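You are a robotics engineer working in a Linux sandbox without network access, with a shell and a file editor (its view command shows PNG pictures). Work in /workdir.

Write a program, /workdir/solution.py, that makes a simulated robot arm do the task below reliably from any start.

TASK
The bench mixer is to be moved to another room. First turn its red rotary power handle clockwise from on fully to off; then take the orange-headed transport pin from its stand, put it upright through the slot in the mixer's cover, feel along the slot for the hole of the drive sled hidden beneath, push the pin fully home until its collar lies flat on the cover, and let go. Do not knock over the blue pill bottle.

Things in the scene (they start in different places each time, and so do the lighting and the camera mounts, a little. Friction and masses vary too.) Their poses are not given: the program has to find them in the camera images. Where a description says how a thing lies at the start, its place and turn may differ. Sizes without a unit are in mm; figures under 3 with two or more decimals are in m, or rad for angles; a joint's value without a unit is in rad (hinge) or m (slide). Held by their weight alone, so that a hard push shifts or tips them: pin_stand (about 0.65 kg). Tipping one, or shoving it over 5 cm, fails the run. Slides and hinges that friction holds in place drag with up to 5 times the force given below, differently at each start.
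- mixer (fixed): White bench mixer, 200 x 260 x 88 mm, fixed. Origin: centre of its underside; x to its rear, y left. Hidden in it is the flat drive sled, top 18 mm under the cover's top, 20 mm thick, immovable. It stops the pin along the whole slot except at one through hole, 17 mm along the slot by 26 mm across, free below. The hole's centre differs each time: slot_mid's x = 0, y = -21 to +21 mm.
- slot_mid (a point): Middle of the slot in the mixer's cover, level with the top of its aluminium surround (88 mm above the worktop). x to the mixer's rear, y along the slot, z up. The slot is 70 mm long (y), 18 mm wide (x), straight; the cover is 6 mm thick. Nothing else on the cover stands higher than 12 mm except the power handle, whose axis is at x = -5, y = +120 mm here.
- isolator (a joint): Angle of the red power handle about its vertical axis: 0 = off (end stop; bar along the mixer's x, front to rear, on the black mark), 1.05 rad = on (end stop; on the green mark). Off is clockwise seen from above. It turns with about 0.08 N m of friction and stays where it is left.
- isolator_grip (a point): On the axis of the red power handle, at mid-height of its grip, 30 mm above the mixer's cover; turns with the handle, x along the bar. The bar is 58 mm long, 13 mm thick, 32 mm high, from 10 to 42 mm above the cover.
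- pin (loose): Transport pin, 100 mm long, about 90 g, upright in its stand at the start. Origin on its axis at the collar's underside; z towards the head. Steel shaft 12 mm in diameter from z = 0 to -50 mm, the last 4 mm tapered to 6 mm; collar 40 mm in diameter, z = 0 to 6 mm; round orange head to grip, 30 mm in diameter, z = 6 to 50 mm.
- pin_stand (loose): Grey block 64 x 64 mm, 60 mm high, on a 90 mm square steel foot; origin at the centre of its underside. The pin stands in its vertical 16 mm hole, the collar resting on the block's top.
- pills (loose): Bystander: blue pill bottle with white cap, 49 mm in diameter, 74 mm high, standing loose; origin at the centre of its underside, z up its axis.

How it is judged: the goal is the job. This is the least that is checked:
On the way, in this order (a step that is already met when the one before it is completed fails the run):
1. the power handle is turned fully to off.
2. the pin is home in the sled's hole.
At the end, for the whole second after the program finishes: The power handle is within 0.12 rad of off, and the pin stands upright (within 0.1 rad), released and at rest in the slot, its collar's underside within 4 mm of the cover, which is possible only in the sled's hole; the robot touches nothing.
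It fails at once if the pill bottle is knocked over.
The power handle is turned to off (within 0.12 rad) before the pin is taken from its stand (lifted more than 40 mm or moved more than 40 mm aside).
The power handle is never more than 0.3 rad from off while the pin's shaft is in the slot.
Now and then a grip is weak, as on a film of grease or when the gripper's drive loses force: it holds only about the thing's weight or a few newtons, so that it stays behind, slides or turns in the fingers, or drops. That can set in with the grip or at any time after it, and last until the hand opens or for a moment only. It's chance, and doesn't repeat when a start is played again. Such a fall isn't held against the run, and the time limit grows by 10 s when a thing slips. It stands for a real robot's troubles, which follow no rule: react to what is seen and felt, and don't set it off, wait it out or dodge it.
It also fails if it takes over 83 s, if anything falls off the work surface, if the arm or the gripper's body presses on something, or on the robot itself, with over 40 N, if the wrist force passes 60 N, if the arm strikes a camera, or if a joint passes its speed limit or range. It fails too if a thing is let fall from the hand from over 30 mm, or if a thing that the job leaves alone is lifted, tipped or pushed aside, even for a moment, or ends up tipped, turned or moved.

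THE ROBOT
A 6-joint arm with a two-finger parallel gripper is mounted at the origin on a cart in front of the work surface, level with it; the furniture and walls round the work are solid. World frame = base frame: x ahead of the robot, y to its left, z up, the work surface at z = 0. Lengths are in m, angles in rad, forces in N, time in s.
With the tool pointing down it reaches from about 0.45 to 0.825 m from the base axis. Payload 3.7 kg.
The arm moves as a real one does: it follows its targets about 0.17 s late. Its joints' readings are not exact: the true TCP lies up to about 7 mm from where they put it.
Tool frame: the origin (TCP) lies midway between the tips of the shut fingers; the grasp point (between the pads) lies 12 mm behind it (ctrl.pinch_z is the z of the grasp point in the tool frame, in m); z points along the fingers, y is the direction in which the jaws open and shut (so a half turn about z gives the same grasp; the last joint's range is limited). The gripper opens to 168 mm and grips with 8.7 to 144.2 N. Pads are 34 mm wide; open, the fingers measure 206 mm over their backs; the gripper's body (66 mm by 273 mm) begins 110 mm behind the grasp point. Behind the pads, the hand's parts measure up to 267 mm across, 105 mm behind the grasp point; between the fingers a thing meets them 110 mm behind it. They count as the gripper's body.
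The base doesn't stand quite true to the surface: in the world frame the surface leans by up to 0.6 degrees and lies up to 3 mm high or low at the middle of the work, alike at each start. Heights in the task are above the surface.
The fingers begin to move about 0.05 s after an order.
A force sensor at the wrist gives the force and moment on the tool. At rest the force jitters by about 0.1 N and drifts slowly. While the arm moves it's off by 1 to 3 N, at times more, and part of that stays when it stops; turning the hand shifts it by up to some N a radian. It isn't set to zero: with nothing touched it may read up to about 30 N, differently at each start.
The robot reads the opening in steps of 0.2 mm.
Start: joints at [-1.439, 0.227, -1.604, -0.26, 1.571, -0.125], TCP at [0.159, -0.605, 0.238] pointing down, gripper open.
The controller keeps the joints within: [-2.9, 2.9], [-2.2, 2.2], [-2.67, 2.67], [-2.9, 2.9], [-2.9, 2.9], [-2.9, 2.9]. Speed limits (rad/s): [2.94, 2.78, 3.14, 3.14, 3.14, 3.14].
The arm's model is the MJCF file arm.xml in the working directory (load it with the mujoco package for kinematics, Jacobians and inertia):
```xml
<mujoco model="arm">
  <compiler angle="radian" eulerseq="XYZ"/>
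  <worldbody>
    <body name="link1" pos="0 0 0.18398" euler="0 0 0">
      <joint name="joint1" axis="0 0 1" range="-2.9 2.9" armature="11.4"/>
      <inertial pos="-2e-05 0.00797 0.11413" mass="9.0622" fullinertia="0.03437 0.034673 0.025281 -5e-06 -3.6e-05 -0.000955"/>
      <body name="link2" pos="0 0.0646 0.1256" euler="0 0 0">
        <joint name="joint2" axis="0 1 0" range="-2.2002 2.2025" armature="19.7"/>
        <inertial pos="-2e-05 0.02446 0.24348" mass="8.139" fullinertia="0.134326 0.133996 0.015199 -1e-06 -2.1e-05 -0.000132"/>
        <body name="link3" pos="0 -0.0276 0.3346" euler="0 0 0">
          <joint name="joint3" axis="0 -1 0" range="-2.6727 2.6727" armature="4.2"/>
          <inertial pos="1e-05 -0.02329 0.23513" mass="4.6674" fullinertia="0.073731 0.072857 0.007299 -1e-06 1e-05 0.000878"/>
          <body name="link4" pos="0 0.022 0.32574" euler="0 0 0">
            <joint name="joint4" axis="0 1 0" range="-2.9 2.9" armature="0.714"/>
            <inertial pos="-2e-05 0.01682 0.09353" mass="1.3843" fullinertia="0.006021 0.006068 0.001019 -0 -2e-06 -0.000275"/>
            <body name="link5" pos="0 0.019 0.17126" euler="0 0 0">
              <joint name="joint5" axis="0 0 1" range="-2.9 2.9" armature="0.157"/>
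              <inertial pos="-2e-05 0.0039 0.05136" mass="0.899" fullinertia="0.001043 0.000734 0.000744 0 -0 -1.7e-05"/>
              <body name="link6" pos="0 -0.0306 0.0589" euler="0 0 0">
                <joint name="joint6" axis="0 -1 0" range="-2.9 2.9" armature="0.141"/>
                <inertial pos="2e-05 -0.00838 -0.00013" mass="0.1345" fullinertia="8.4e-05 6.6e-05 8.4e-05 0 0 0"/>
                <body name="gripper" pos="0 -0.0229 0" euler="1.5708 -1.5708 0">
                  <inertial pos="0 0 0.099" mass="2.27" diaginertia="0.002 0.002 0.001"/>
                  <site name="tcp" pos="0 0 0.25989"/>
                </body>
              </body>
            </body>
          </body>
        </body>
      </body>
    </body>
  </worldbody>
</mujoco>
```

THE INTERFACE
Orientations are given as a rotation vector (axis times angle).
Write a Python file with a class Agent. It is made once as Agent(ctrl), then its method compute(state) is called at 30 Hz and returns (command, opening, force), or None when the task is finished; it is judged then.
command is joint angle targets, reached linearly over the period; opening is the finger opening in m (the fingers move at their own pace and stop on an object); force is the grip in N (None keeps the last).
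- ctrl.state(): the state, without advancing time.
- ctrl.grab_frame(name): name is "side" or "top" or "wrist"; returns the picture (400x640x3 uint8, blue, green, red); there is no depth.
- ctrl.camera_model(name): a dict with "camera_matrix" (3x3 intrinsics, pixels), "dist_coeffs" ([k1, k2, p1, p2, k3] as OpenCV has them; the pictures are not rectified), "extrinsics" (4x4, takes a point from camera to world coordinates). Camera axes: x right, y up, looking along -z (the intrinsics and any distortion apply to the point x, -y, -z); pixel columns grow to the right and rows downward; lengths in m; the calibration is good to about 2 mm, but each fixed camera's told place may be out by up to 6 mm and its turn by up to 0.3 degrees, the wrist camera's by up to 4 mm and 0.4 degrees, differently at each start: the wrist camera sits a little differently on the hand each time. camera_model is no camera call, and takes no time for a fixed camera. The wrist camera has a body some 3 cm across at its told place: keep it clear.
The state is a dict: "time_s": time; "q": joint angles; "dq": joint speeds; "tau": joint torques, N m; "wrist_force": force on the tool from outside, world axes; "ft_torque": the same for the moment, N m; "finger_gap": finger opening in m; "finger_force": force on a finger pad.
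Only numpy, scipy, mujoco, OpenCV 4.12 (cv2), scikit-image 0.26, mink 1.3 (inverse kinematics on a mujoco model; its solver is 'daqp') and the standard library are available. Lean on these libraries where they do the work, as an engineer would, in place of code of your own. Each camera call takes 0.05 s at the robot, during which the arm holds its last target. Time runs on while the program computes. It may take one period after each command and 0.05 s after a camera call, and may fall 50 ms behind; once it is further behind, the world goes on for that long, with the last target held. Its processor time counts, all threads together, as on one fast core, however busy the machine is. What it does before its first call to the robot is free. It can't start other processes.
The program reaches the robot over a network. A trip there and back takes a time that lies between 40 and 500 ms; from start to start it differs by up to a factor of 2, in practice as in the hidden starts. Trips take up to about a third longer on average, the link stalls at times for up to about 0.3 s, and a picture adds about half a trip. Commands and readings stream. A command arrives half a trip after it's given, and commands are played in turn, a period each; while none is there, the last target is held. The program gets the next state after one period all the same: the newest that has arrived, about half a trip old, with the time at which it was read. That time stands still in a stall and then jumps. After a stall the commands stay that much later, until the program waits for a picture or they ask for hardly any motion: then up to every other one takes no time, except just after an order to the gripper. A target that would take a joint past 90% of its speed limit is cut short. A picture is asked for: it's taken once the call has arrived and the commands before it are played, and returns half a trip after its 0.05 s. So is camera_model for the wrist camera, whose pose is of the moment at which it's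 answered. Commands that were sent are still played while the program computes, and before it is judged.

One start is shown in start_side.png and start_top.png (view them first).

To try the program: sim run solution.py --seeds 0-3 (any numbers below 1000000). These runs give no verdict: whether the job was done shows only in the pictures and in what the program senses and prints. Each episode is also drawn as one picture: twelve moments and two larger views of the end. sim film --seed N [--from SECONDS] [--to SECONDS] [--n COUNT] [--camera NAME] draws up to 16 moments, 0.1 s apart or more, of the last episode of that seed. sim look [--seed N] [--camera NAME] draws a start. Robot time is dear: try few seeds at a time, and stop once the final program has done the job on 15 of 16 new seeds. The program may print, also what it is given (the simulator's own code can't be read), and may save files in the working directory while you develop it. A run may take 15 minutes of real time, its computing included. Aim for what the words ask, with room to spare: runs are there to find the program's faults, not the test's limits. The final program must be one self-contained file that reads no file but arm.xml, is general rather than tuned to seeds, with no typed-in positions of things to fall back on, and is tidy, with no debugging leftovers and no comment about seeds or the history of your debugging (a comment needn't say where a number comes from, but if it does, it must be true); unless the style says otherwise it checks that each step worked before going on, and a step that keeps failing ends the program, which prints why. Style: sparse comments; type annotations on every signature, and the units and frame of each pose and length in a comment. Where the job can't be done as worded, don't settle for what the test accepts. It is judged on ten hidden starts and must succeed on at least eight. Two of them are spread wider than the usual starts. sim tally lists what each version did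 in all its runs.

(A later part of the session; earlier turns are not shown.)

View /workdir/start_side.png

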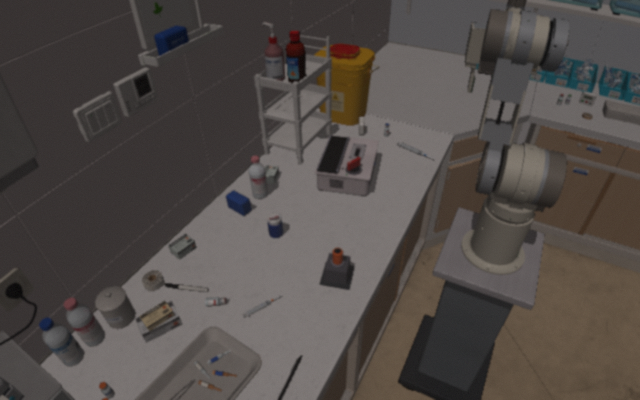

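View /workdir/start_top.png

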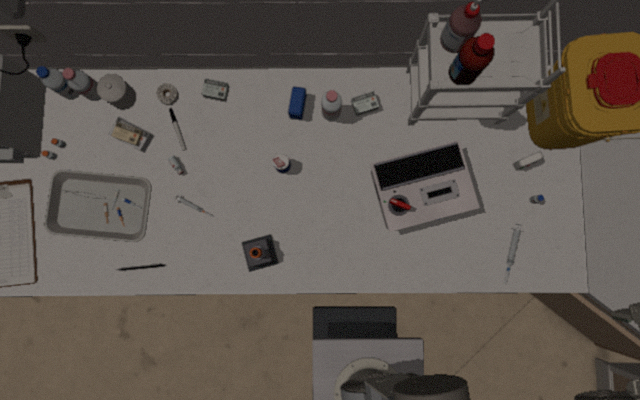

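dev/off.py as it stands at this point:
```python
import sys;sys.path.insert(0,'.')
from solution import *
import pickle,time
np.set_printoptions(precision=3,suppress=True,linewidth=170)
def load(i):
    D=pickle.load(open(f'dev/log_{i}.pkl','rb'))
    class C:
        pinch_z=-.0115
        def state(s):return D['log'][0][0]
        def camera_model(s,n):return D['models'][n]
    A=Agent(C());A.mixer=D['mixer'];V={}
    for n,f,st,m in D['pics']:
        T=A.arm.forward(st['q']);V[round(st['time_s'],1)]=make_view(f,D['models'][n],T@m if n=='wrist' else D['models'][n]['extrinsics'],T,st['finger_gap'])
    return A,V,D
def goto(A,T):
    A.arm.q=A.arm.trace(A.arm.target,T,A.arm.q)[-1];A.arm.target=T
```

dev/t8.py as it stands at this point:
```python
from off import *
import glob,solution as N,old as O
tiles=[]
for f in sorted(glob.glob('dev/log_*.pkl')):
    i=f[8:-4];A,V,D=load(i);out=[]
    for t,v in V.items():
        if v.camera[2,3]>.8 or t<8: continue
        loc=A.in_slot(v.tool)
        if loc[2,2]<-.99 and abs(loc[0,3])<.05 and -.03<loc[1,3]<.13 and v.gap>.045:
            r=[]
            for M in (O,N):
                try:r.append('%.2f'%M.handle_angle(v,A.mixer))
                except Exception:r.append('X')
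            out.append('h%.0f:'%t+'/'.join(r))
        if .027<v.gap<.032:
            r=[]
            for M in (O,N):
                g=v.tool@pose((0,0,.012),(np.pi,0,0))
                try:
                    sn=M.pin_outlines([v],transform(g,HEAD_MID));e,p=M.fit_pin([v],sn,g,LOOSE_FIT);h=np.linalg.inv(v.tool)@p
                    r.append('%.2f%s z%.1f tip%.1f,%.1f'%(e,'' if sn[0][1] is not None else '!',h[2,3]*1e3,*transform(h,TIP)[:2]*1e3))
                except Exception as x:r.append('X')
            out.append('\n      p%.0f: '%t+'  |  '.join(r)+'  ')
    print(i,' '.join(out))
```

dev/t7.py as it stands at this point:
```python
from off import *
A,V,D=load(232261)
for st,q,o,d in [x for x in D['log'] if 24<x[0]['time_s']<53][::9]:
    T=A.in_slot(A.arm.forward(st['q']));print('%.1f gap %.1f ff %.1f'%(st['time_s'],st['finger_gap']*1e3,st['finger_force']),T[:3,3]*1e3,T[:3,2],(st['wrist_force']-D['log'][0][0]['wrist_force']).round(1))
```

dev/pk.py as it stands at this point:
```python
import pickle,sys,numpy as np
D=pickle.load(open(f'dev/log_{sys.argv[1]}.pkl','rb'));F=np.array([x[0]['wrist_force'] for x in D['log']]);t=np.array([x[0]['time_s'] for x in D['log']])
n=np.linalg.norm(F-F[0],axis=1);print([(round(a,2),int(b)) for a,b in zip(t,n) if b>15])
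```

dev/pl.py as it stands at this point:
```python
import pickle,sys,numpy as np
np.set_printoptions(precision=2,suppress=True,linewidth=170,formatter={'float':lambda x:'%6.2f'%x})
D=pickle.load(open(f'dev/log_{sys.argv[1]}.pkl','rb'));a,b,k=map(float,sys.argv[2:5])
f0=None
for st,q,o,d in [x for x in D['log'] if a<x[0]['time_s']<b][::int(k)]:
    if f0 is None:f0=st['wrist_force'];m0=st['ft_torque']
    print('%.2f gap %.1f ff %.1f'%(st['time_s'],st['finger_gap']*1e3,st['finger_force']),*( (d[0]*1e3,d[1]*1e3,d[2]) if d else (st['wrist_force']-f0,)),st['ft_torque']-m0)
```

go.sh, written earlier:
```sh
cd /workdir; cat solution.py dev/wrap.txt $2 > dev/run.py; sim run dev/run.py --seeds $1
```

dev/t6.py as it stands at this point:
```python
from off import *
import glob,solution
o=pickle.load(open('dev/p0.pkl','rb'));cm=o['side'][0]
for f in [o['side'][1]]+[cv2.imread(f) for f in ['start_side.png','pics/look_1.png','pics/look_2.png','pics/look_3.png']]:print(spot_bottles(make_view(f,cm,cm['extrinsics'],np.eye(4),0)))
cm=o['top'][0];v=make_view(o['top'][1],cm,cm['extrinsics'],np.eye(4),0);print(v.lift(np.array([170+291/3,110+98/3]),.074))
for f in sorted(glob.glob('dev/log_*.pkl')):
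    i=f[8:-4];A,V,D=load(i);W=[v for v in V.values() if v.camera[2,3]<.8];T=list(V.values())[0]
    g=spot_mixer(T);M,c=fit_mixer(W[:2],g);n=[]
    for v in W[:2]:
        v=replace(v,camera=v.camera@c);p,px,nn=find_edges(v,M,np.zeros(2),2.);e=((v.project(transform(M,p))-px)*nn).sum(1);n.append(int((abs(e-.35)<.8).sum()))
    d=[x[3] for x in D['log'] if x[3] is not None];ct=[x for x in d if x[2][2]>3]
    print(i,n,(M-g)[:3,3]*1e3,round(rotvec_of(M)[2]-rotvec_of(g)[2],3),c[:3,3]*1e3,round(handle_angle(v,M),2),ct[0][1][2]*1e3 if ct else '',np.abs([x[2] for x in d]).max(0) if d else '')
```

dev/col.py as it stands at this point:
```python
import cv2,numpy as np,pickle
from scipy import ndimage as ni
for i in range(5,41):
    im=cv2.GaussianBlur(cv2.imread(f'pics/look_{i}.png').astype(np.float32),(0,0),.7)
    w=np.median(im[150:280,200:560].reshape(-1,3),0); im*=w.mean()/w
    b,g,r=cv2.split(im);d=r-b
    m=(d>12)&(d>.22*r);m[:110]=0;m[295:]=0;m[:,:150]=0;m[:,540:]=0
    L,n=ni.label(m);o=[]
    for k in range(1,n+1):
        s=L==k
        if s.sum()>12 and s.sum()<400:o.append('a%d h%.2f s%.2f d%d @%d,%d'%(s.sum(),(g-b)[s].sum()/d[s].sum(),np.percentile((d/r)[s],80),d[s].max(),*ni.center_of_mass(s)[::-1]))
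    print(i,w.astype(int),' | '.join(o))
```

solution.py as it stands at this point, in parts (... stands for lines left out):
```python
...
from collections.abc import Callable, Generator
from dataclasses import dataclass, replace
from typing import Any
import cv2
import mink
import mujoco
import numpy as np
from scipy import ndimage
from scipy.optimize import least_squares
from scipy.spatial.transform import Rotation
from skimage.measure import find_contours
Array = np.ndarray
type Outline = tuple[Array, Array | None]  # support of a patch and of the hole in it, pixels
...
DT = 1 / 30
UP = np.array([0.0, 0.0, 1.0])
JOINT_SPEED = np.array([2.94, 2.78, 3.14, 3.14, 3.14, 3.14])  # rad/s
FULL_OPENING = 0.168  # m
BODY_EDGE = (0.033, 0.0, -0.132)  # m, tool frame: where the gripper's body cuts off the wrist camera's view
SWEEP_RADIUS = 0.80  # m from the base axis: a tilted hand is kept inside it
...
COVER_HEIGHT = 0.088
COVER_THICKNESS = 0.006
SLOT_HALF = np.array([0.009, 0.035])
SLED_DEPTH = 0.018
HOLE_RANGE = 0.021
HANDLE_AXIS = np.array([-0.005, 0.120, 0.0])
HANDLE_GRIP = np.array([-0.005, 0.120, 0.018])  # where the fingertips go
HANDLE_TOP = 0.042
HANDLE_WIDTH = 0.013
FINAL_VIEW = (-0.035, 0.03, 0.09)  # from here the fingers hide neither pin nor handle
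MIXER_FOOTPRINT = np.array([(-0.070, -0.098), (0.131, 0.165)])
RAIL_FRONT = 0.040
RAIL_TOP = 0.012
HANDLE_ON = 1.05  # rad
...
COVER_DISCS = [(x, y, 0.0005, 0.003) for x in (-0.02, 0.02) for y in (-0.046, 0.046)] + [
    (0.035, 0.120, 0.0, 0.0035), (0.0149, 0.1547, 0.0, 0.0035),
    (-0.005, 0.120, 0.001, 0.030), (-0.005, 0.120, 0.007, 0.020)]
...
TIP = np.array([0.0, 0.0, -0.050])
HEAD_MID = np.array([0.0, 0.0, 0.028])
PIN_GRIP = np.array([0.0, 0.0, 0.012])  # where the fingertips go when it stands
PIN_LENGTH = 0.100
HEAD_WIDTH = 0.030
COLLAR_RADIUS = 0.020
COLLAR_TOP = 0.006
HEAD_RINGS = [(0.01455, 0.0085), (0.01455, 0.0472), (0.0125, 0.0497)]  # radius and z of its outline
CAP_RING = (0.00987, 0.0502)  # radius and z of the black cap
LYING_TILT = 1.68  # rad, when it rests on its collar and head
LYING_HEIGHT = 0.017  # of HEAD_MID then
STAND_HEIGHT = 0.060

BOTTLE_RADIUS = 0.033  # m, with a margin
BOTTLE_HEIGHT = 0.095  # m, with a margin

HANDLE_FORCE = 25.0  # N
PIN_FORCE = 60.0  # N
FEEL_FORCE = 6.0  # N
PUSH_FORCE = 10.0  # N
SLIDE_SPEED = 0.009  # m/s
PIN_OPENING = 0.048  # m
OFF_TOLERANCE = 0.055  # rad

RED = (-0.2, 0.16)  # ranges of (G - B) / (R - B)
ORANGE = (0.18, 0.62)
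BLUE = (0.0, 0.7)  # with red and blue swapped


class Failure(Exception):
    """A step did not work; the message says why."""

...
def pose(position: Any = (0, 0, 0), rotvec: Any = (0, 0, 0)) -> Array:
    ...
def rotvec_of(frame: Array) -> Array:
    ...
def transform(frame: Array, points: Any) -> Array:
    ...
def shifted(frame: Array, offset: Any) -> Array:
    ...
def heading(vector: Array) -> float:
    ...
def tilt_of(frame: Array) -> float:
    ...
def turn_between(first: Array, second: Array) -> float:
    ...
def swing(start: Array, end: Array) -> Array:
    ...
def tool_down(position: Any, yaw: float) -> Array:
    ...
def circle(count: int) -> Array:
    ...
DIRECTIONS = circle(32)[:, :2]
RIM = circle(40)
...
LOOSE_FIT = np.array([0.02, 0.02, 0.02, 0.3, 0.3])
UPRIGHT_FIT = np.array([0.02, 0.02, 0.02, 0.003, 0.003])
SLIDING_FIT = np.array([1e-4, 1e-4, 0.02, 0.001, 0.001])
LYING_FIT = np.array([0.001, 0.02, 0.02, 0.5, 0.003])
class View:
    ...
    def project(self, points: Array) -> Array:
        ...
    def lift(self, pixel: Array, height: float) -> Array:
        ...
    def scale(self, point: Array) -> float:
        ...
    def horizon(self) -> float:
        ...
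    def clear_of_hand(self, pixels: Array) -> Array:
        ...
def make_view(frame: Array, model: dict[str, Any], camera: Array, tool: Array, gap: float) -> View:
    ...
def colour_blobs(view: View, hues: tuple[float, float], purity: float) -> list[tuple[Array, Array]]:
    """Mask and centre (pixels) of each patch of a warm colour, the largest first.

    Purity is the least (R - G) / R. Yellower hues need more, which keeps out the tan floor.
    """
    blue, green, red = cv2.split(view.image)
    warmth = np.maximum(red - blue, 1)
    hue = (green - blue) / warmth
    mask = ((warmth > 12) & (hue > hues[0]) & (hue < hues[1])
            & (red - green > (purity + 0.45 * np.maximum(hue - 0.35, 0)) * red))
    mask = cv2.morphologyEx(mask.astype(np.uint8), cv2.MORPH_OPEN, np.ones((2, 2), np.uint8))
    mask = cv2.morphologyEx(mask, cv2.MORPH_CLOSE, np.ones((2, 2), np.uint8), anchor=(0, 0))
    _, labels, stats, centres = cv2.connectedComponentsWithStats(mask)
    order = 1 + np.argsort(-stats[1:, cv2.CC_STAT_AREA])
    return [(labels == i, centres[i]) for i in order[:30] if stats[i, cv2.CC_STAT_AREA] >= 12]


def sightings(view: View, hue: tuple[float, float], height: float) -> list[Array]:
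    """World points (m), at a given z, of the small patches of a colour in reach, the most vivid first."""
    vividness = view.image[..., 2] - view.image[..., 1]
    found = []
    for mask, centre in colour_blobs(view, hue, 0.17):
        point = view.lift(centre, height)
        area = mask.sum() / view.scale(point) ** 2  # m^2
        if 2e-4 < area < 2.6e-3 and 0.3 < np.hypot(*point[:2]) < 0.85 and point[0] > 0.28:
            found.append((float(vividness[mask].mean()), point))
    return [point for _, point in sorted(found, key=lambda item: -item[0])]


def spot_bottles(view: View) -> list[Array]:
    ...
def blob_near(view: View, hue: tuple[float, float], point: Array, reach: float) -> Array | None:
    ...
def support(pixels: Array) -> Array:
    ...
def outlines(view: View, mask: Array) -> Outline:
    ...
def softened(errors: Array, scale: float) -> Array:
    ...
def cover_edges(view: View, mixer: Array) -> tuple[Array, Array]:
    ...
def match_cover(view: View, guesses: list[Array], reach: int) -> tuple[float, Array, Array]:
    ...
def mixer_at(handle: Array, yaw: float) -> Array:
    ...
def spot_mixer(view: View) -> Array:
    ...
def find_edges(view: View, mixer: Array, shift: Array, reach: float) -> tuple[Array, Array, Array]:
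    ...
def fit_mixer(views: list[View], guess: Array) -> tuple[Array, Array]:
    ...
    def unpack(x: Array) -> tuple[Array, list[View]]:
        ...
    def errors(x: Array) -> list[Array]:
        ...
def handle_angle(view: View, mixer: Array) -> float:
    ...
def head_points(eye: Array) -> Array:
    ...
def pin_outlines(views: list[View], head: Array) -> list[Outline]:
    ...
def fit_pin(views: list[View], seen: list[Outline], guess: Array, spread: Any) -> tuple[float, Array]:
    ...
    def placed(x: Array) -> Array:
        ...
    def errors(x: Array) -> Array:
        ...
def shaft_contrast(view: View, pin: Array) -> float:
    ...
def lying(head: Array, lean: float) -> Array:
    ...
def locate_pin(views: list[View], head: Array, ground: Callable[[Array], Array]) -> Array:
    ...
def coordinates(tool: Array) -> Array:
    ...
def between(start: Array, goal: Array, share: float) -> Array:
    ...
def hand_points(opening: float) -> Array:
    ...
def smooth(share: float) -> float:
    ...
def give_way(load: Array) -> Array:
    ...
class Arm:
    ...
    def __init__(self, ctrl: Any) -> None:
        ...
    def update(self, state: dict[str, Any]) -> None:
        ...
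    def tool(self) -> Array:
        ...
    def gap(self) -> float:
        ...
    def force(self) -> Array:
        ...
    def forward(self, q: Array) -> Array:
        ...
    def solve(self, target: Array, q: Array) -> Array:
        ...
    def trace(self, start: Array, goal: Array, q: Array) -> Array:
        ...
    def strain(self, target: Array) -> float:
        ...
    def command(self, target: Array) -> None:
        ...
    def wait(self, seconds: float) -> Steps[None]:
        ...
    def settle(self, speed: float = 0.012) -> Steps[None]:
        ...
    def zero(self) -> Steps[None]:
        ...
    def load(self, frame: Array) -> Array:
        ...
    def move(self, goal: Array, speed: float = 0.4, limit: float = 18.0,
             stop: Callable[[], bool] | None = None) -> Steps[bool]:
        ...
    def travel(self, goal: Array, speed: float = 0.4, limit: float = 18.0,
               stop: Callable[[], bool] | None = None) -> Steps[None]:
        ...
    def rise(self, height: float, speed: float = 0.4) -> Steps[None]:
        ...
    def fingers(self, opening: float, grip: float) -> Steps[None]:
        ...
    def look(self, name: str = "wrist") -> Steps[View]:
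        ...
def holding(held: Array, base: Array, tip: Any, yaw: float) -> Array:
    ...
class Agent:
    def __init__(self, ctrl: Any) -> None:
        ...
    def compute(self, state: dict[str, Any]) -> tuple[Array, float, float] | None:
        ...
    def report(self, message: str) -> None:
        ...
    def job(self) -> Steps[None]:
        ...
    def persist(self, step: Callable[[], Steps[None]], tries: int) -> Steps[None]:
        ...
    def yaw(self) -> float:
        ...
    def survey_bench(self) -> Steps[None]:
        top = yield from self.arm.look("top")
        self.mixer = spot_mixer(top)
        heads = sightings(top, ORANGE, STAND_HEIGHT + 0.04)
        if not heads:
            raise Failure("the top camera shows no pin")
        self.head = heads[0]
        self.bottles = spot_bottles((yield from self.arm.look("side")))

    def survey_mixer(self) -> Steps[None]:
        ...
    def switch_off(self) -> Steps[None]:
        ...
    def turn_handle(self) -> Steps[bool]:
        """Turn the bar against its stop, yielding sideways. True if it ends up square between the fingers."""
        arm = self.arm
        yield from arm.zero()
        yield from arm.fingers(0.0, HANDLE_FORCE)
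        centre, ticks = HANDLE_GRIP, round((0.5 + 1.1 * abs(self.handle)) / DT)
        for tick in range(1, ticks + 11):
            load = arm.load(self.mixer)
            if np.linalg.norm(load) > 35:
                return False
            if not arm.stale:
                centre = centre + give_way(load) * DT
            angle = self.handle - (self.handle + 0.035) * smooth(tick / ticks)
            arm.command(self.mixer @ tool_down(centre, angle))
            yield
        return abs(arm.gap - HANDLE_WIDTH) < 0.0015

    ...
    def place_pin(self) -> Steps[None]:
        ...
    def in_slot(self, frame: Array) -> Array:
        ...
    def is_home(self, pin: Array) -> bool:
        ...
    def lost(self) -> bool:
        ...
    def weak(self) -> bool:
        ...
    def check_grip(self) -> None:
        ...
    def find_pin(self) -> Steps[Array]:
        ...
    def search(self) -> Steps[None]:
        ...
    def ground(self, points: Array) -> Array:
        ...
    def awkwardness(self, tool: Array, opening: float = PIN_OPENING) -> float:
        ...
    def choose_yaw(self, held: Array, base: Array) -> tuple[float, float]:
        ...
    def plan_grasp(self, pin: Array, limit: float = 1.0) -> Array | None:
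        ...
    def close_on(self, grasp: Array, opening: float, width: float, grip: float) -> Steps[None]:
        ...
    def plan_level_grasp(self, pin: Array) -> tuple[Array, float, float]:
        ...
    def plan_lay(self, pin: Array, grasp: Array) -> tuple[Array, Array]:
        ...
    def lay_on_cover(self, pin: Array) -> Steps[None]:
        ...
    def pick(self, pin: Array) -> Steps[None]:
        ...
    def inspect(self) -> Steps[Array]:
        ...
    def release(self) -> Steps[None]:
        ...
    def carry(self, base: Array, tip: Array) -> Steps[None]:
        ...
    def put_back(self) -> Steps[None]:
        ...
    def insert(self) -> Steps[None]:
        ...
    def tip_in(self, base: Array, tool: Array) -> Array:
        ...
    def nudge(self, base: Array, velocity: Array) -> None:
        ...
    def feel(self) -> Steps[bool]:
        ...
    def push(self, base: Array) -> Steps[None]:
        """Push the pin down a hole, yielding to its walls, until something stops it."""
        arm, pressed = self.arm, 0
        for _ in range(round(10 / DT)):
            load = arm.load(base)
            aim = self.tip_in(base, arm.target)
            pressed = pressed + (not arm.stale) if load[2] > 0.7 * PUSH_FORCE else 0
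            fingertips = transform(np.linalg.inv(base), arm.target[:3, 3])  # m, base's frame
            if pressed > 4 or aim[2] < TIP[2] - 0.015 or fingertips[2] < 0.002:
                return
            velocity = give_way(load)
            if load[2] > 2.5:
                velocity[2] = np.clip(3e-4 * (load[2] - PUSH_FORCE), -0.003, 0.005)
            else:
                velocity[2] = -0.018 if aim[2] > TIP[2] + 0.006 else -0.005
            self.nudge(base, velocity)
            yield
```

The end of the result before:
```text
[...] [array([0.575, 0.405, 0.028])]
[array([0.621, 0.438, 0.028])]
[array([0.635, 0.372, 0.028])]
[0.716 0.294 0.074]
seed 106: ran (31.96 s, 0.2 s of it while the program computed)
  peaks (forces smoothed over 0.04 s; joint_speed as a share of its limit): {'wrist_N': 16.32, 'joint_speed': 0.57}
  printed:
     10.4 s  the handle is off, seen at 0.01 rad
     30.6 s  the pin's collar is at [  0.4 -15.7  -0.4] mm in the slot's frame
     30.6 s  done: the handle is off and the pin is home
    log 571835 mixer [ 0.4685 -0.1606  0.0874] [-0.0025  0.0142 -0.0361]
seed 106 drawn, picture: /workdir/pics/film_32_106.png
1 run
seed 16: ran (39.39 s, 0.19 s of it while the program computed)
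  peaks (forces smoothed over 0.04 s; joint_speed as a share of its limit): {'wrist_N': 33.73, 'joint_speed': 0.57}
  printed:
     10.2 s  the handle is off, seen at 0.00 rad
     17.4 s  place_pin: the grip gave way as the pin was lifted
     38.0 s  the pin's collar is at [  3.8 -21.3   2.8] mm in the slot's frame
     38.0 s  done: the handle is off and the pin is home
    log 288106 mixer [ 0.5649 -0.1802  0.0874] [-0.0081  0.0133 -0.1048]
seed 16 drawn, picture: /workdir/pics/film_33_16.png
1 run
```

```bash
cd /workdir; python - <<'E'
s=open('solution.py').read()
def rep(a,b):
    global s
    assert a in s,a
    s=s.replace(a,b)
rep("hue: tuple[float, float], height: float) -> list[Array]:","hue: tuple[float, float], height: float, purity: float = 0.13) -> list[Array]:")
rep("colour_blobs(view, hue, 0.17)","colour_blobs(view, hue, purity)")
rep("heads = sightings(top, ORANGE, STAND_HEIGHT + 0.04)","heads = sightings(top, ORANGE, STAND_HEIGHT + 0.04, purity=0.06)")
rep("ORANGE = (0.18, 0.62)","ORANGE = (0.17, 0.66)")
rep("for i in order[:30]","for i in order[:60]")
open('solution.py','w').write(s)
E
for s in $(seq 37 76); do sim look --seed $s --camera top >/dev/null; done
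cat > dev/t9.py <<'E'
from off import *
import glob
o=pickle.load(open('dev/p0.pkl','rb'));cm=o['top'][0];tiles=[]
for i in range(5,81):
    v=make_view(cv2.imread(f'pics/look_{i}.png'),cm,cm['extrinsics'],np.eye(4),0);m=spot_mixer(v)
    S=sightings(v,ORANGE,.1,.06);viv=v.image[...,2]-v.image[...,1]
    L=[(int(k.sum()),round(float(viv[k].mean()))) for p in S for k,c in colour_blobs(v,ORANGE,.06) if np.allclose(v.lift(c,.1),p)]
    if len(L)>1 or L[0][0]<70 or L[0][1]<18 or not sightings(v,ORANGE,.1): print(i,L,len(sightings(v,ORANGE,.1)))
    t=[]
    for p in (S[0],m[:3,3]):
        u,w=v.project(p[None])[0].astype(int);t.append(v.image[w-20:w+20,u-20:u+20])
    tiles.append(np.hstack(t))
tiles+=[tiles[0]*0]*4
cv2.imwrite('dev/m.png',cv2.resize(np.vstack([np.hstack(tiles[i:i+8]) for i in range(0,80,8)])*1.5,None,fx=2,fy=2))
E
python dev/t9.py; python dev/t8.py | grep -E "^(232261|865350|762053)" -A3;  sed -i 's/232261/288106/; s/24<x/27<x/; s/::9/::6/' dev/t7.py; python dev/t7.py | head -50
```

View /workdir/dev/m.png

```text
6 [(112, 28), (57, 8), (304, 7), (81, 7)] 1
8 [(116, 24), (34, 19)] 1
9 [(116, 23), (31, 19)] 2
10 [(93, 17)] 1
12 [(117, 22), (37, 19)] 1
13 [(122, 22), (33, 17), (34, 7), (30, 7), (46, 6)] 1
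14 [(94, 30), (47, 8), (40, 7)] 1
18 [(98, 32), (31, 15)] 1
20 [(112, 26), (31, 17), (43, 13)] 1
22 [(89, 31), (28, 14), (31, 11)] 1
25 [(111, 22), (55, 9)] 2
26 [(128, 20), (31, 19), (39, 16), (328, 13)] 3
30 [(106, 22), (28, 15)] 1
31 [(106, 27), (47, 10), (54, 10)] 2
34 [(115, 25), (29, 11)] 1
35 [(136, 25), (39, 10), (48, 6)] 2
37 [(114, 25), (31, 17)] 1
38 [(123, 21), (54, 17)] 2
40 [(91, 21), (34, 18), (41, 16)] 1
41 [(101, 21), (35, 15), (38, 10)] 1
42 [(107, 19), (35, 15)] 1
43 [(129, 26), (36, 18), (49, 15)] 1
47 [(126, 23), (39, 19), (42, 18)] 1
48 [(118, 30), (34, 16)] 2
50 [(119, 24), (38, 17), (37, 14), (57, 7), (79, 7), (60, 7)] 1
51 [(114, 24), (30, 14), (39, 10)] 1
52 [(113, 28), (37, 17)] 1
55 [(102, 20), (32, 7)] 2
57 [(113, 29), (29, 14)] 1
60 [(114, 31), (31, 16), (32, 7), (49, 7)] 1
61 [(98, 26), (32, 14)] 1
63 [(105, 22), (45, 10)] 1
66 [(106, 22), (31, 16)] 1
68 [(92, 21), (31, 18)] 1
70 [(108, 24), (34, 17)] 1
71 [(121, 26), (34, 18)] 3
73 [(92, 24), (36, 10)] 1
74 [(104, 26), (73, 9)] 1
78 [(118, 32), (36, 14)] 1
79 [(98, 22), (39, 10), (33, 10)] 1
232261 h10:0.08/0.01 h15:0.08/0.01 h20:0.01/0.01 
      p26: 0.38 z20.0 tip3.6,2.0  |  0.18 z19.2 tip5.1,0.4   
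      p30: 0.91 z25.5 tip-3.6,0.6  |  0.11 z22.0 tip4.9,-0.3   
      p45: 0.29 z22.2 tip4.6,0.7  |  0.15 z21.7 tip5.7,-0.2   
--
762053 h10:0.01/0.00 
      p16: 0.19 z11.6 tip-0.7,0.3  |  0.19 z11.6 tip-0.7,0.3   
      p20: 0.17 z11.9 tip-0.7,0.3  |  0.18 z11.9 tip-0.7,0.3   
      p32: 0.18 z11.5 tip-0.7,-0.3  |  0.18 z11.5 tip-0.7,-0.3   h34:0.05/0.01
--
865350 h10:0.01/0.00 
      p16: 0.12 z11.8 tip-0.7,-0.0  |  0.12 z11.8 tip-0.7,-0.0   
      p20: 0.15 z11.3 tip-0.6,-0.1  |  0.15 z11.3 tip-0.6,-0.1   
      p28: 0.17 z11.3 tip-0.1,-0.1  |  0.17 z11.3 tip-0.1,-0.1   h30:0.06/0.00 h34:0.01/0.01
27.0 gap 29.1 ff 60.0 [  6.553 -20.151  77.08 ] [ 0.005  0.011 -1.   ] [-0.1  0.6 -2.4]
27.2 gap 29.1 ff 60.0 [  7.883 -21.214  76.832] [ 0.01   0.009 -1.   ] [-0.1 -0.5 -0.1]
27.6 gap 29.1 ff 60.0 [  7.587 -21.502  76.591] [ 0.01   0.009 -1.   ] [ 0.  -0.1 -0.2]
27.8 gap 29.1 ff 60.0 [  7.756 -21.853  70.951] [ 0.013  0.008 -1.   ] [ 0.4 -0.9 -0.2]
28.0 gap 29.1 ff 60.0 [  6.872 -21.537  65.355] [ 0.009  0.01  -1.   ] [ 0.5  0.1 -0.3]
28.2 gap 29.1 ff 60.0 [  7.269 -21.529  65.629] [ 0.01  0.01 -1.  ] [ 0.3 -0.4 -0.3]
28.4 gap 29.1 ff 60.0 [  7.589 -21.593  65.702] [ 0.012  0.01  -1.   ] [ 0.2  0.  -0.2]
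28.6 gap 29.1 ff 60.0 [  7.544 -21.52   63.098] [ 0.012  0.01  -1.   ] [-0.1  0.2  1.3]
28.8 gap 29.1 ff 60.0 [  7.222 -21.416  59.515] [ 0.011  0.01  -1.   ] [-4.6  0.4  5.9]
29.0 gap 29.1 ff 60.0 [  6.756 -21.26   57.622] [ 0.009  0.011 -1.   ] [-5.   0.9  0.2]
29.2 gap 29.1 ff 60.0 [  6.938 -21.337  57.455] [ 0.01  0.01 -1.  ] [-5.5  0.6  1.7]
29.4 gap 29.1 ff 60.0 [  6.808 -21.333  56.498] [ 0.01  0.01 -1.  ] [-5.5  0.7  1.1]
29.6 gap 29.1 ff 60.0 [  6.735 -21.389  55.744] [ 0.01  0.01 -1.  ] [-5.7  0.6  1.4]
29.8 gap 29.1 ff 60.0 [  6.627 -21.395  54.748] [ 0.01  0.01 -1.  ] [-5.5  0.5  1.2]
30.0 gap 29.1 ff 60.0 [  6.535 -21.396  53.763] [ 0.01  0.01 -1.  ] [-4.9  0.2  1.5]
30.2 gap 29.1 ff 60.0 [  6.447 -21.399  52.776] [ 0.01  0.01 -1.  ] [-5.7 -0.   1. ]
30.4 gap 29.1 ff 60.0 [  6.363 -21.397  51.784] [ 0.01  0.01 -1.  ] [-5.4  0.1  1.1]
30.6 gap 29.1 ff 60.0 [  6.279 -21.401  50.836] [ 0.01  0.01 -1.  ] [-4.9  0.3  1.4]
30.8 gap 29.1 ff 60.0 [  6.192 -21.406  49.808] [ 0.01  0.01 -1.  ] [-4.9  0.3  1.4]
31.0 gap 29.1 ff 60.0 [  6.151 -21.416  48.849] [ 0.011  0.01  -1.   ] [-4.9  0.1  1.3]
31.2 gap 29.1 ff 60.0 [  6.104 -21.429  47.88 ] [ 0.011  0.01  -1.   ] [-4.9  0.6  1.5]
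31.4 gap 29.1 ff 60.0 [  6.063 -21.44   46.912] [ 0.011  0.01  -1.   ] [-5.1  0.6  1.3]
31.6 gap 29.1 ff 60.0 [  6.003 -21.448  45.927] [ 0.011  0.01  -1.   ] [-4.7  0.4  1.2]
31.8 gap 29.1 ff 60.0 [  5.957 -21.459  44.963] [ 0.011  0.01  -1.   ] [-4.8  0.4  1. ]
32.0 gap 29.1 ff 60.0 [  5.918 -21.47   43.991] [ 0.011  0.01  -1.   ] [-4.5  0.2  1.3]
32.2 gap 29.1 ff 60.0 [  5.871 -21.48   43.017] [ 0.011  0.01  -1.   ] [-4.7  0.   1.4]
32.4 gap 29.1 ff 60.0 [  5.816 -21.488  42.037] [ 0.011  0.01  -1.   ] [-4.9  0.2  1.2]
32.6 gap 29.1 ff 60.0 [  5.746 -21.491  41.048] [ 0.011  0.01  -1.   ] [-4.7  0.1  0.9]
32.8 gap 29.1 ff 60.0 [  5.674 -21.492  40.054] [ 0.011  0.01  -1.   ] [-4.4  0.1  1.1]
33.0 gap 29.1 ff 60.0 [  5.605 -21.492  39.06 ] [ 0.011  0.01  -1.   ] [-4.7  0.2  1.2]
33.2 gap 29.1 ff 60.0 [  5.535 -21.49   38.058] [ 0.011  0.01  -1.   ] [-4.1  0.1  1. ]
33.4 gap 29.1 ff 60.0 [  5.474 -21.486  37.065] [ 0.011  0.01  -1.   ] [-4.   0.3  0.7]
33.6 gap 29.1 ff 60.0 [  5.444 -21.441  36.045] [ 0.011  0.01  -1.   ] [-4.3  0.7  1.1]
33.8 gap 29.1 ff 60.0 [  5.388 -21.443  33.312] [ 0.011  0.01  -1.   ] [-4.5 -0.1  1.1]
34.0 gap 29.1 ff 60.0 [  5.256 -21.41   29.556] [ 0.011  0.01  -1.   ] [-4.2  0.2  0.9]
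34.2 gap 29.1 ff 60.0 [  5.207 -21.421  26.053] [ 0.011  0.01  -1.   ] [-4.1  0.3  0.5]
34.4 gap 29.1 ff 60.0 [  5.145 -21.429  22.472] [ 0.011  0.01  -1.   ] [-4.4  0.3  0.9]
34.6 gap 29.1 ff 60.0 [  5.088 -21.427  18.878] [ 0.011  0.01  -1.   ] [-4.2  0.5  0.7]
34.8 gap 29.1 ff 60.0 [  4.981 -21.361  16.129] [ 0.011  0.01  -1.   ] [-3.7  0.7  0.6]
34.9 gap 29.1 ff 60.0 [  5.025 -21.389  15.647] [ 0.011  0.01  -1.   ] [-4.5  0.8  0.9]
35.2 gap 29.1 ff 60.0 [  4.982 -21.405  14.572] [ 0.011  0.01  -1.   ] [-4.   0.6  0.8]
35.4 gap 29.1 ff 60.0 [  4.978 -21.396  13.997] [ 0.011  0.01  -1.   ] [-4.  -0.3  0.6]
35.6 gap 29.1 ff 59.9 [  5.273 -21.529  13.637] [ 0.012  0.01  -1.   ] [-13.7   4.5  16.1]
36.0 gap 29.1 ff 59.9 [  5.481 -21.616  13.595] [ 0.014  0.009 -1.   ] [-20.7   7.1  26.4]
36.2 gap 44.2 ff 0.0 [  5.263 -21.328  12.748] [ 0.013  0.01  -1.   ] [0.1 0.2 0.5]
36.4 gap 47.9 ff 0.0 [  5.066 -21.254  12.458] [ 0.012  0.011 -1.   ] [0.8 0.  1.1]
36.6 gap 48.1 ff 0.0 [  2.237 -20.373  19.177] [ 0.004  0.014 -1.   ] [-0.8  0.6 -2. ]
36.8 gap 48.1 ff 0.0 [  3.868 -21.494  54.797] [ 0.01   0.011 -1.   ] [0.6 0.5 1.3]
37.0 gap 48.1 ff 0.0 [  4.903 -22.283  83.265] [ 0.017  0.009 -1.   ] [ 0.4 -0.3  2.3]
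37.2 gap 48.1 ff 0.0 [ -2.956 -14.254  84.086] [ 0.007  0.009 -1.   ] [ 0.8 -2.   0.6]
[ WARN:0@10.273] global loadsave.cpp:1063 imwrite_ Unsupported depth image for selected encoder is fallbacked to CV_8U.
```

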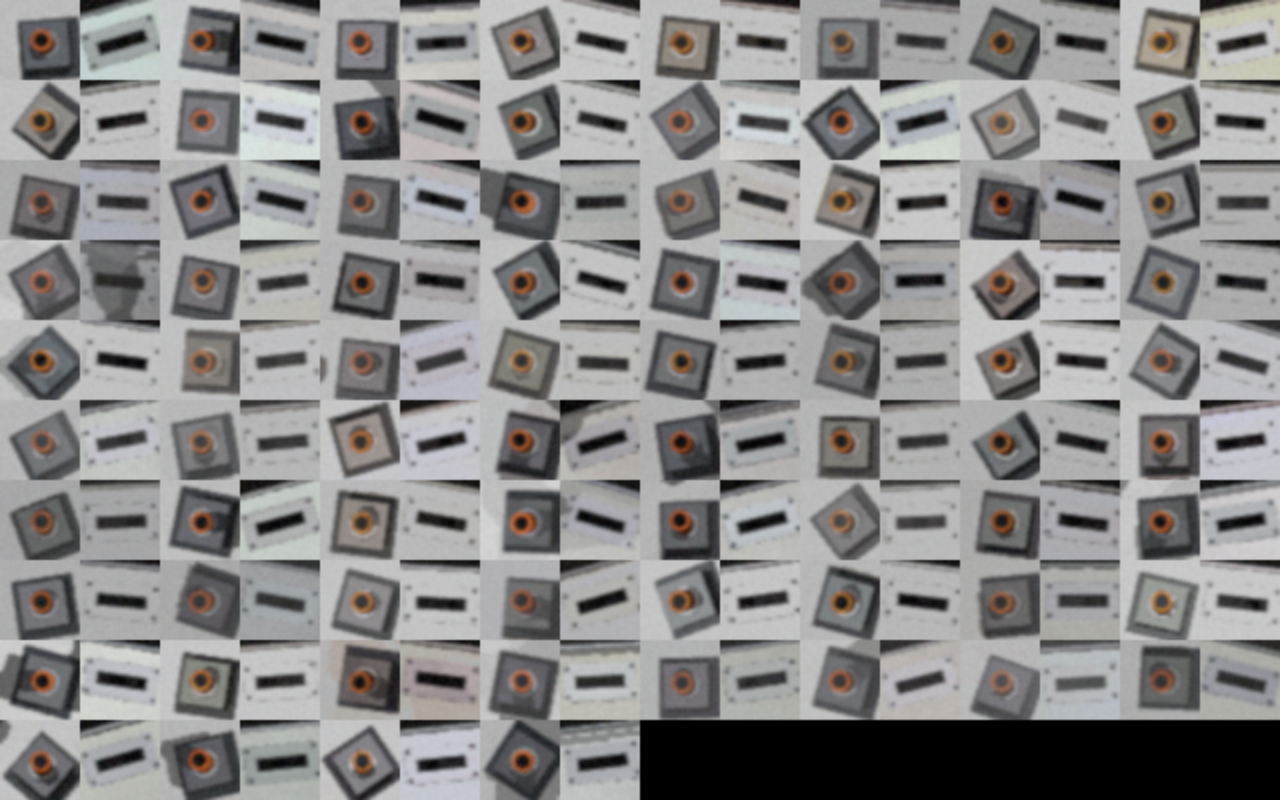

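```bash
cd /workdir; python - <<'E'
s=open('solution.py').read()
def rep(a,b):
    global s
    assert a in s,a
    s=s.replace(a,b)
rep("found.append((float(vividness[mask].mean()), point))","found.append((float(vividness[mask].mean()) * min(area, 6e-4), point))")
rep("the most vivid first","the plainest first")
rep("the plainest first","the clearest first")
rep("""fingertips[2] < 0.002:
                return
""","""fingertips[2] < 0.002:
                break
""")
rep("""            self.nudge(base, velocity)
            yield
""","""            self.nudge(base, velocity)
            yield
        arm.command(shifted(arm.target, UP * max(arm.tool[2, 3] - arm.target[2, 3], 0)))  # stop the force building up
""")
open('solution.py','w').write(s)
E
python dev/t9.py 2>/dev/null | awk '{print $2,$3}' | sort | head -3;python dev/t9.py 2>/dev/null | awk '{print $2,$3}' | sort | tail -3; tail -22 solution.py; awk 'length>120' solution.py; sed -i 's/.0075/.011/' dev/bias.txt; bash dev/go.sh 17 dev/bias.txt; bash dev/go.sh 3 dev/drop.txt
```

```text
[(101, 21),
[(102, 20),
[(104, 26),
[(98, 22),
[(98, 26),
[(98, 32),
            self.nudge(self.mixer, velocity)
            yield
        raise Failure("the tip found no hole along the slot")

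    def push(self, base: Array) -> Steps[None]:
        """Push the pin down a hole, yielding to its walls, until something stops it."""
        arm, pressed = self.arm, 0
        for _ in range(round(10 / DT)):
            load = arm.load(base)
            aim = self.tip_in(base, arm.target)
            pressed = pressed + (not arm.stale) if load[2] > 0.7 * PUSH_FORCE else 0
            fingertips = transform(np.linalg.inv(base), arm.target[:3, 3])  # m, base's frame
            if pressed > 4 or aim[2] < TIP[2] - 0.015 or fingertips[2] < 0.002:
                break
            velocity = give_way(load)
            if load[2] > 2.5:
                velocity[2] = np.clip(3e-4 * (load[2] - PUSH_FORCE), -0.003, 0.005)
            else:
                velocity[2] = -0.018 if aim[2] > TIP[2] + 0.006 else -0.005
            self.nudge(base, velocity)
            yield
        arm.command(shifted(arm.target, UP * max(arm.tool[2, 3] - arm.target[2, 3], 0)))  # stop the force building up
seed 17: ran (35.28 s, 0.2 s of it while the program computed)
  peaks (forces smoothed over 0.04 s; joint_speed as a share of its limit): {'wrist_N': 30.3, 'joint_speed': 0.57}
  printed:
     10.1 s  the handle is off, seen at 0.00 rad
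     34.0 s  the pin's collar is at [ 3.2 -4.8 -1.5] mm in the slot's frame
     34.0 s  done: the handle is off and the pin is home
    log 252366 mixer [ 0.5189 -0.1036  0.0885] [-0.0073  0.014  -0.0959]
seed 17 drawn, picture: /workdir/pics/film_34_17.png
1 run
seed 3: ran (58.95 s, 0.55 s of it while the program computed)
  peaks (forces smoothed over 0.04 s; joint_speed as a share of its limit): {'wrist_N': 10.1, 'joint_speed': 0.6}
  printed:
      9.8 s  the handle is off, seen at 0.00 rad
    FORCED DROP 17.0917 [0.609  0.2137 0.2136]
     17.7 s  place_pin: the pin slipped out of the fingers
     57.6 s  the pin's collar is at [ 0.7 -3.5  1.2] mm in the slot's frame
     57.6 s  done: the handle is off and the pin is home
    log 616593 mixer [ 0.5774 -0.2948  0.0867] [0.0067 0.0115 0.0365]
seed 3 drawn, picture: /workdir/pics/film_35_3.png
1 run
```

```bash
cd /workdir; sim run solution.py --seeds 200-207 | grep -v drawn
```

```text
seed 200: ran (32.65 s, 0.17 s of it while the program computed)
  peaks (forces smoothed over 0.04 s; joint_speed as a share of its limit): {'wrist_N': 15.63, 'joint_speed': 0.57}
  printed:
     10.1 s  the handle is off, seen at 0.00 rad
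     31.3 s  the pin's collar is at [-0.   2.1 -1.2] mm in the slot's frame
     31.3 s  done: the handle is off and the pin is home
seed 201: ran (32.48 s, 0.17 s of it while the program computed)
  peaks (forces smoothed over 0.04 s; joint_speed as a share of its limit): {'wrist_N': 34.15, 'joint_speed': 0.57}
  printed:
     10.2 s  the handle is off, seen at 0.01 rad
     31.2 s  the pin's collar is at [-0.4 -0.4 -2. ] mm in the slot's frame
     31.2 s  done: the handle is off and the pin is home
seed 202: ran (32.13 s, 0.18 s of it while the program computed)
  peaks (forces smoothed over 0.04 s; joint_speed as a share of its limit): {'wrist_N': 10.38, 'joint_speed': 0.57}
  printed:
      9.8 s  the handle is off, seen at 0.01 rad
     30.8 s  the pin's collar is at [-0.8 -4.1 -0.3] mm in the slot's frame
     30.8 s  done: the handle is off and the pin is home
seed 203: ran (33.61 s, 0.18 s of it while the program computed)
  peaks (forces smoothed over 0.04 s; joint_speed as a share of its limit): {'wrist_N': 12.88, 'joint_speed': 0.57}
  printed:
      9.8 s  the handle is off, seen at 0.00 rad
     32.3 s  the pin's collar is at [ 0.1 14.4  0.4] mm in the slot's frame
     32.3 s  done: the handle is off and the pin is home
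seed 204: ran (30.22 s, 0.18 s of it while the program computed)
  peaks (forces smoothed over 0.04 s; joint_speed as a share of its limit): {'wrist_N': 14.13, 'joint_speed': 0.57}
  printed:
     10.2 s  the handle is off, seen at 0.00 rad
     28.9 s  the pin's collar is at [ -0.2 -13.1  -1.5] mm in the slot's frame
     28.9 s  done: the handle is off and the pin is home
seed 205: ran (31.18 s, 0.2 s of it while the program computed)
  peaks (forces smoothed over 0.04 s; joint_speed as a share of its limit): {'wrist_N': 9.66, 'joint_speed': 0.57}
  printed:
      9.7 s  the handle is off, seen at 0.01 rad
     29.9 s  the pin's collar is at [ -0.8 -15.5  -2.3] mm in the slot's frame
     29.9 s  done: the handle is off and the pin is home
seed 206: ran (30.97 s, 0.2 s of it while the program computed)
  peaks (forces smoothed over 0.04 s; joint_speed as a share of its limit): {'wrist_N': 11.23, 'joint_speed': 0.57}
  printed:
     10.0 s  the handle is off, seen at 0.00 rad
     29.6 s  the pin's collar is at [ -0.6 -17.2  -1.5] mm in the slot's frame
     29.6 s  done: the handle is off and the pin is home
seed 207: ran (33.01 s, 0.2 s of it while the program computed)
  peaks (forces smoothed over 0.04 s; joint_speed as a share of its limit): {'wrist_N': 11.32, 'joint_speed': 0.57}
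  printed:
     10.3 s  the handle is off, seen at 0.00 rad
     31.7 s  the pin's collar is at [-0.6 -1.2 -2.7] mm in the slot's frame
     31.7 s  done: the handle is off and the pin is home
8 run
```

```bash
cd /workdir; bash dev/go.sh 201 | tee dev/o.txt; id=$(grep -o 'log [0-9]*' dev/o.txt | cut -d' ' -f2); python dev/pk.py $id | sed 's/np.float64//g'; python dev/pl.py $id 5.6 9 3
```

```text
seed 201: ran (32.59 s, 0.14 s of it while the program computed)
  peaks (forces smoothed over 0.04 s; joint_speed as a share of its limit): {'wrist_N': 28.39, 'joint_speed': 0.57}
  printed:
     10.2 s  the handle is off, seen at 0.01 rad
     31.3 s  the pin's collar is at [-0.4 -0.3 -2.1] mm in the slot's frame
     31.3 s  done: the handle is off and the pin is home
    log 47750 mixer [ 0.4522 -0.2014  0.0849] [-0.0033  0.0171  0.0362]
seed 201 drawn, picture: /workdir/pics/film_44_201.png
1 run
[((7.48), 16), ((7.52), 17), ((7.55), 18), ((7.58), 19), ((7.62), 21), ((7.64), 22), ((7.68), 21), ((7.72), 19), ((7.75), 16), ((8.05), 19), ((8.08), 23), ((8.12), 27), ((8.14), 28), ((8.18), 29), ((8.22), 29), ((8.25), 29), ((8.28), 28), ((8.31), 27), ((8.35), 27), ((8.38), 26), ((8.42), 26), ((8.45), 26)]
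5.62 gap 50.0 ff 0.0 [  0.00   0.00   0.00] [  0.00   0.00   0.00]
5.69 gap 50.0 ff 0.0 [  0.09   0.26   0.02] [ -0.01   0.02  -0.01]
5.69 gap 50.0 ff 0.0 [  0.09   0.26   0.02] [ -0.01   0.02  -0.01]
5.69 gap 50.0 ff 0.0 [  0.09   0.26   0.02] [ -0.01   0.02  -0.01]
6.02 gap 49.4 ff 0.0 [ -0.09  -0.04  -0.21] [ -0.01   0.00  -0.01]
6.12 gap 38.0 ff 0.0 [ -0.21   0.20   0.10] [ -0.01   0.01  -0.00]
6.22 gap 23.0 ff 0.0 [ -0.03  -0.01  -0.14] [  0.00   0.00   0.00]
6.32 gap 12.9 ff 25.0 [ -3.36   1.51   4.13] [  0.32   0.85   0.04]
6.42 gap 12.9 ff 25.0 [ -2.94   1.00   4.02] [  0.22   0.80   0.02]
6.52 gap 12.9 ff 25.0 [ -3.03   0.98   3.78] [  0.22   0.80   0.01]
6.62 gap 12.9 ff 25.0 [ -3.10   1.08   3.99] [  0.22   0.81   0.01]
6.72 gap 12.9 ff 25.0 [ -2.93   0.87   3.85] [  0.20   0.77   0.13]
6.82 gap 12.9 ff 25.0 [ -2.00  -0.16   3.16] [  0.10   0.54   0.15]
6.92 gap 12.9 ff 25.0 [ -0.51  -0.76   2.27] [ -0.08   0.14   0.17]
7.01 gap 12.9 ff 25.0 [  0.66  -1.44   0.55] [ -0.23  -0.27   0.17]
7.12 gap 12.9 ff 25.0 [  3.93  -1.66  -1.87] [ -0.45  -0.92   0.18]
7.22 gap 12.9 ff 25.0 [  5.34  -2.44  -3.77] [ -0.70  -1.56   0.21]
7.32 gap 12.9 ff 25.0 [  7.43  -3.15  -7.16] [ -0.94  -2.20   0.23]
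7.42 gap 12.9 ff 25.0 [  9.68  -5.49 -10.36] [ -1.22  -2.88   0.25]
7.52 gap 12.9 ff 25.0 [ 11.66  -5.51 -11.87] [ -1.48  -3.49   0.28]
7.62 gap 12.9 ff 25.0 [ 14.02  -7.39 -15.22] [ -1.70  -3.96   0.30]
7.72 gap 12.9 ff 25.0 [ 12.49  -6.64 -13.42] [ -1.68  -3.77   0.32]
7.82 gap 12.9 ff 25.0 [  8.19  -5.05  -6.69] [ -1.24  -2.44   0.32]
7.92 gap 12.9 ff 25.0 [  2.27  -3.25   2.53] [ -0.66  -0.68   0.32]
8.02 gap 12.9 ff 25.0 [ -5.93  -0.59  12.36] [  0.14   1.68   0.29]
8.12 gap 12.9 ff 25.0 [-13.03   2.65  23.05] [  0.91   3.89   0.28]
8.22 gap 13.1 ff 25.2 [-14.37   2.94  24.77] [  0.98   4.18   1.01]
8.31 gap 13.5 ff 25.4 [-14.15   3.58  23.11] [  0.99   4.01   1.08]
8.42 gap 13.5 ff 25.5 [-13.47   3.27  22.29] [  0.93   3.87   1.14]
8.51 gap 16.0 ff 0.0 [ -0.43   0.24  -0.39] [  0.06  -0.01   0.18]
8.62 gap 30.5 ff 0.0 [ -0.07   0.15   0.02] [  0.01  -0.04   0.19]
8.72 gap 45.7 ff 0.0 [ -0.23  -0.13  -0.01] [  0.02  -0.04   0.20]
8.81 gap 60.0 ff 0.0 [ -0.13  -0.10  -0.32] [  0.01  -0.04   0.19]
8.92 gap 68.9 ff 0.0 [ -0.10  -0.15  -0.15] [  0.01  -0.07   0.20]
```

```bash
cd /workdir; python - <<'E'
s=open('solution.py').read()
a="centre = centre + give_way(load) * DT";assert a in s
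s=s.replace(a,"centre = centre + 0.3 * give_way(load) * DT  # slowly, for the gripped bar is stiff").replace("HANDLE_FORCE = 25.0","HANDLE_FORCE = 19.0")
open('solution.py','w').write(s)
E
bash dev/go.sh 201,9 | tee dev/o.txt; for id in $(grep -o 'log [0-9]*' dev/o.txt | cut -d' ' -f2); do python dev/pl.py $id 6.2 8.6 4; echo; done
```

```text
seed 201: ran (32.42 s, 0.14 s of it while the program computed)
  peaks (forces smoothed over 0.04 s; joint_speed as a share of its limit): {'wrist_N': 19.47, 'joint_speed': 0.57}
  printed:
     10.0 s  the handle is off, seen at 0.01 rad
     31.1 s  the pin's collar is at [-0.4 -0.4 -2.1] mm in the slot's frame
     31.1 s  done: the handle is off and the pin is home
    log 361114 mixer [ 0.4522 -0.2014  0.0849] [-0.0033  0.0171  0.0362]
seed 9: ran (35.38 s, 0.16 s of it while the program computed)
  peaks (forces smoothed over 0.04 s; joint_speed as a share of its limit): {'wrist_N': 15.71, 'joint_speed': 0.57}
  printed:
     10.1 s  the handle is off, seen at 0.00 rad
     34.0 s  the pin's collar is at [ 0.4 15.6  0.2] mm in the slot's frame
     34.0 s  done: the handle is off and the pin is home
    log 705166 mixer [ 0.5321 -0.153   0.0869] [-0.004   0.0157  0.1536]
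seed 9 drawn, picture: /workdir/pics/film_46_9.png
seed 201 drawn, picture: /workdir/pics/film_46_201.png
2 run
6.22 gap 23.0 ff 0.0 [  0.00   0.00   0.00] [  0.00   0.00   0.00]
6.35 gap 12.9 ff 19.0 [ -3.23   0.94   4.25] [  0.25   0.88   0.03]
6.48 gap 12.9 ff 19.0 [ -3.20   0.92   4.14] [  0.24   0.82   0.02]
6.62 gap 12.9 ff 19.0 [ -3.16   1.14   4.28] [  0.23   0.83   0.02]
6.74 gap 12.9 ff 19.0 [ -3.26   0.88   3.75] [  0.19   0.75   0.14]
6.88 gap 12.9 ff 19.0 [ -1.68   0.19   2.36] [  0.04   0.42   0.15]
7.01 gap 12.9 ff 19.0 [  0.09  -1.19   0.43] [ -0.16  -0.09   0.16]
7.14 gap 12.9 ff 19.0 [  2.71  -1.64  -3.00] [ -0.45  -0.82   0.19]
7.28 gap 12.9 ff 19.0 [  5.50  -2.68  -6.12] [ -0.77  -1.74   0.21]
7.42 gap 12.9 ff 19.0 [  8.85  -5.14 -10.64] [ -1.13  -2.62   0.25]
7.55 gap 12.9 ff 19.0 [ 11.76  -5.26 -12.76] [ -1.45  -3.37   0.27]
7.68 gap 12.9 ff 19.0 [ 12.12  -6.34 -13.76] [ -1.58  -3.58   0.31]
7.82 gap 12.9 ff 19.0 [ 11.58  -6.28 -12.02] [ -1.59  -3.42   0.33]
7.95 gap 12.9 ff 19.0 [ 10.02  -6.64  -9.68] [ -1.46  -2.87   0.33]
8.08 gap 12.9 ff 19.0 [  7.08  -5.59  -5.63] [ -1.19  -2.04   0.32]
8.22 gap 13.3 ff 19.3 [  4.75  -4.26  -0.84] [ -0.97  -1.25   0.98]
8.35 gap 13.5 ff 19.5 [  2.59  -2.85   3.08] [ -0.67  -0.73   0.98]
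8.48 gap 25.7 ff 0.0 [ -0.02  -0.22   0.46] [  0.02  -0.05   0.18]

6.22 gap 49.8 ff 0.0 [  0.00   0.00   0.00] [  0.00   0.00   0.00]
6.35 gap 34.4 ff 0.0 [  0.01  -0.29   0.10] [  0.00  -0.00  -0.00]
6.48 gap 13.9 ff 0.0 [  0.24  -0.32   0.13] [ -0.00  -0.00   0.01]
6.61 gap 12.9 ff 19.0 [ 10.35  -2.15 -11.27] [ -0.51  -2.86   0.31]
6.74 gap 12.9 ff 19.0 [ 10.13  -2.00 -11.21] [ -0.48  -2.82   0.37]
6.88 gap 12.9 ff 19.0 [ 10.21  -2.28 -11.15] [ -0.48  -2.85   0.39]
7.02 gap 12.9 ff 19.0 [  9.71  -1.94 -11.53] [ -0.45  -2.79   0.41]
7.15 gap 12.9 ff 19.0 [ 10.20  -2.83 -12.51] [ -0.43  -2.72   0.44]
7.28 gap 12.9 ff 19.0 [  7.58  -2.23  -9.15] [ -0.32  -2.07   0.45]
7.42 gap 12.9 ff 19.0 [  5.60  -1.61  -6.37] [ -0.26  -1.56   0.46]
7.55 gap 12.9 ff 19.0 [  4.02  -0.83  -4.76] [ -0.23  -1.16   0.49]
7.67 gap 12.9 ff 19.0 [  3.30  -1.38  -3.49] [ -0.26  -0.94   0.49]
7.82 gap 12.9 ff 19.0 [  3.52  -0.75  -3.97] [ -0.31  -0.80   0.51]
7.95 gap 12.9 ff 19.0 [  3.33  -1.30  -3.05] [ -0.36  -0.71   0.52]
8.08 gap 12.9 ff 19.0 [  3.38  -1.45  -2.69] [ -0.38  -0.63   0.52]
8.22 gap 13.3 ff 19.3 [  2.07  -1.24  -0.72] [ -0.44  -0.45   0.96]
8.35 gap 13.5 ff 19.5 [ -0.33  -1.35   4.89] [ -0.42   0.07   0.97]
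8.48 gap 13.5 ff 19.6 [ -1.19  -1.42   7.62] [ -0.43   0.41   1.00]
```

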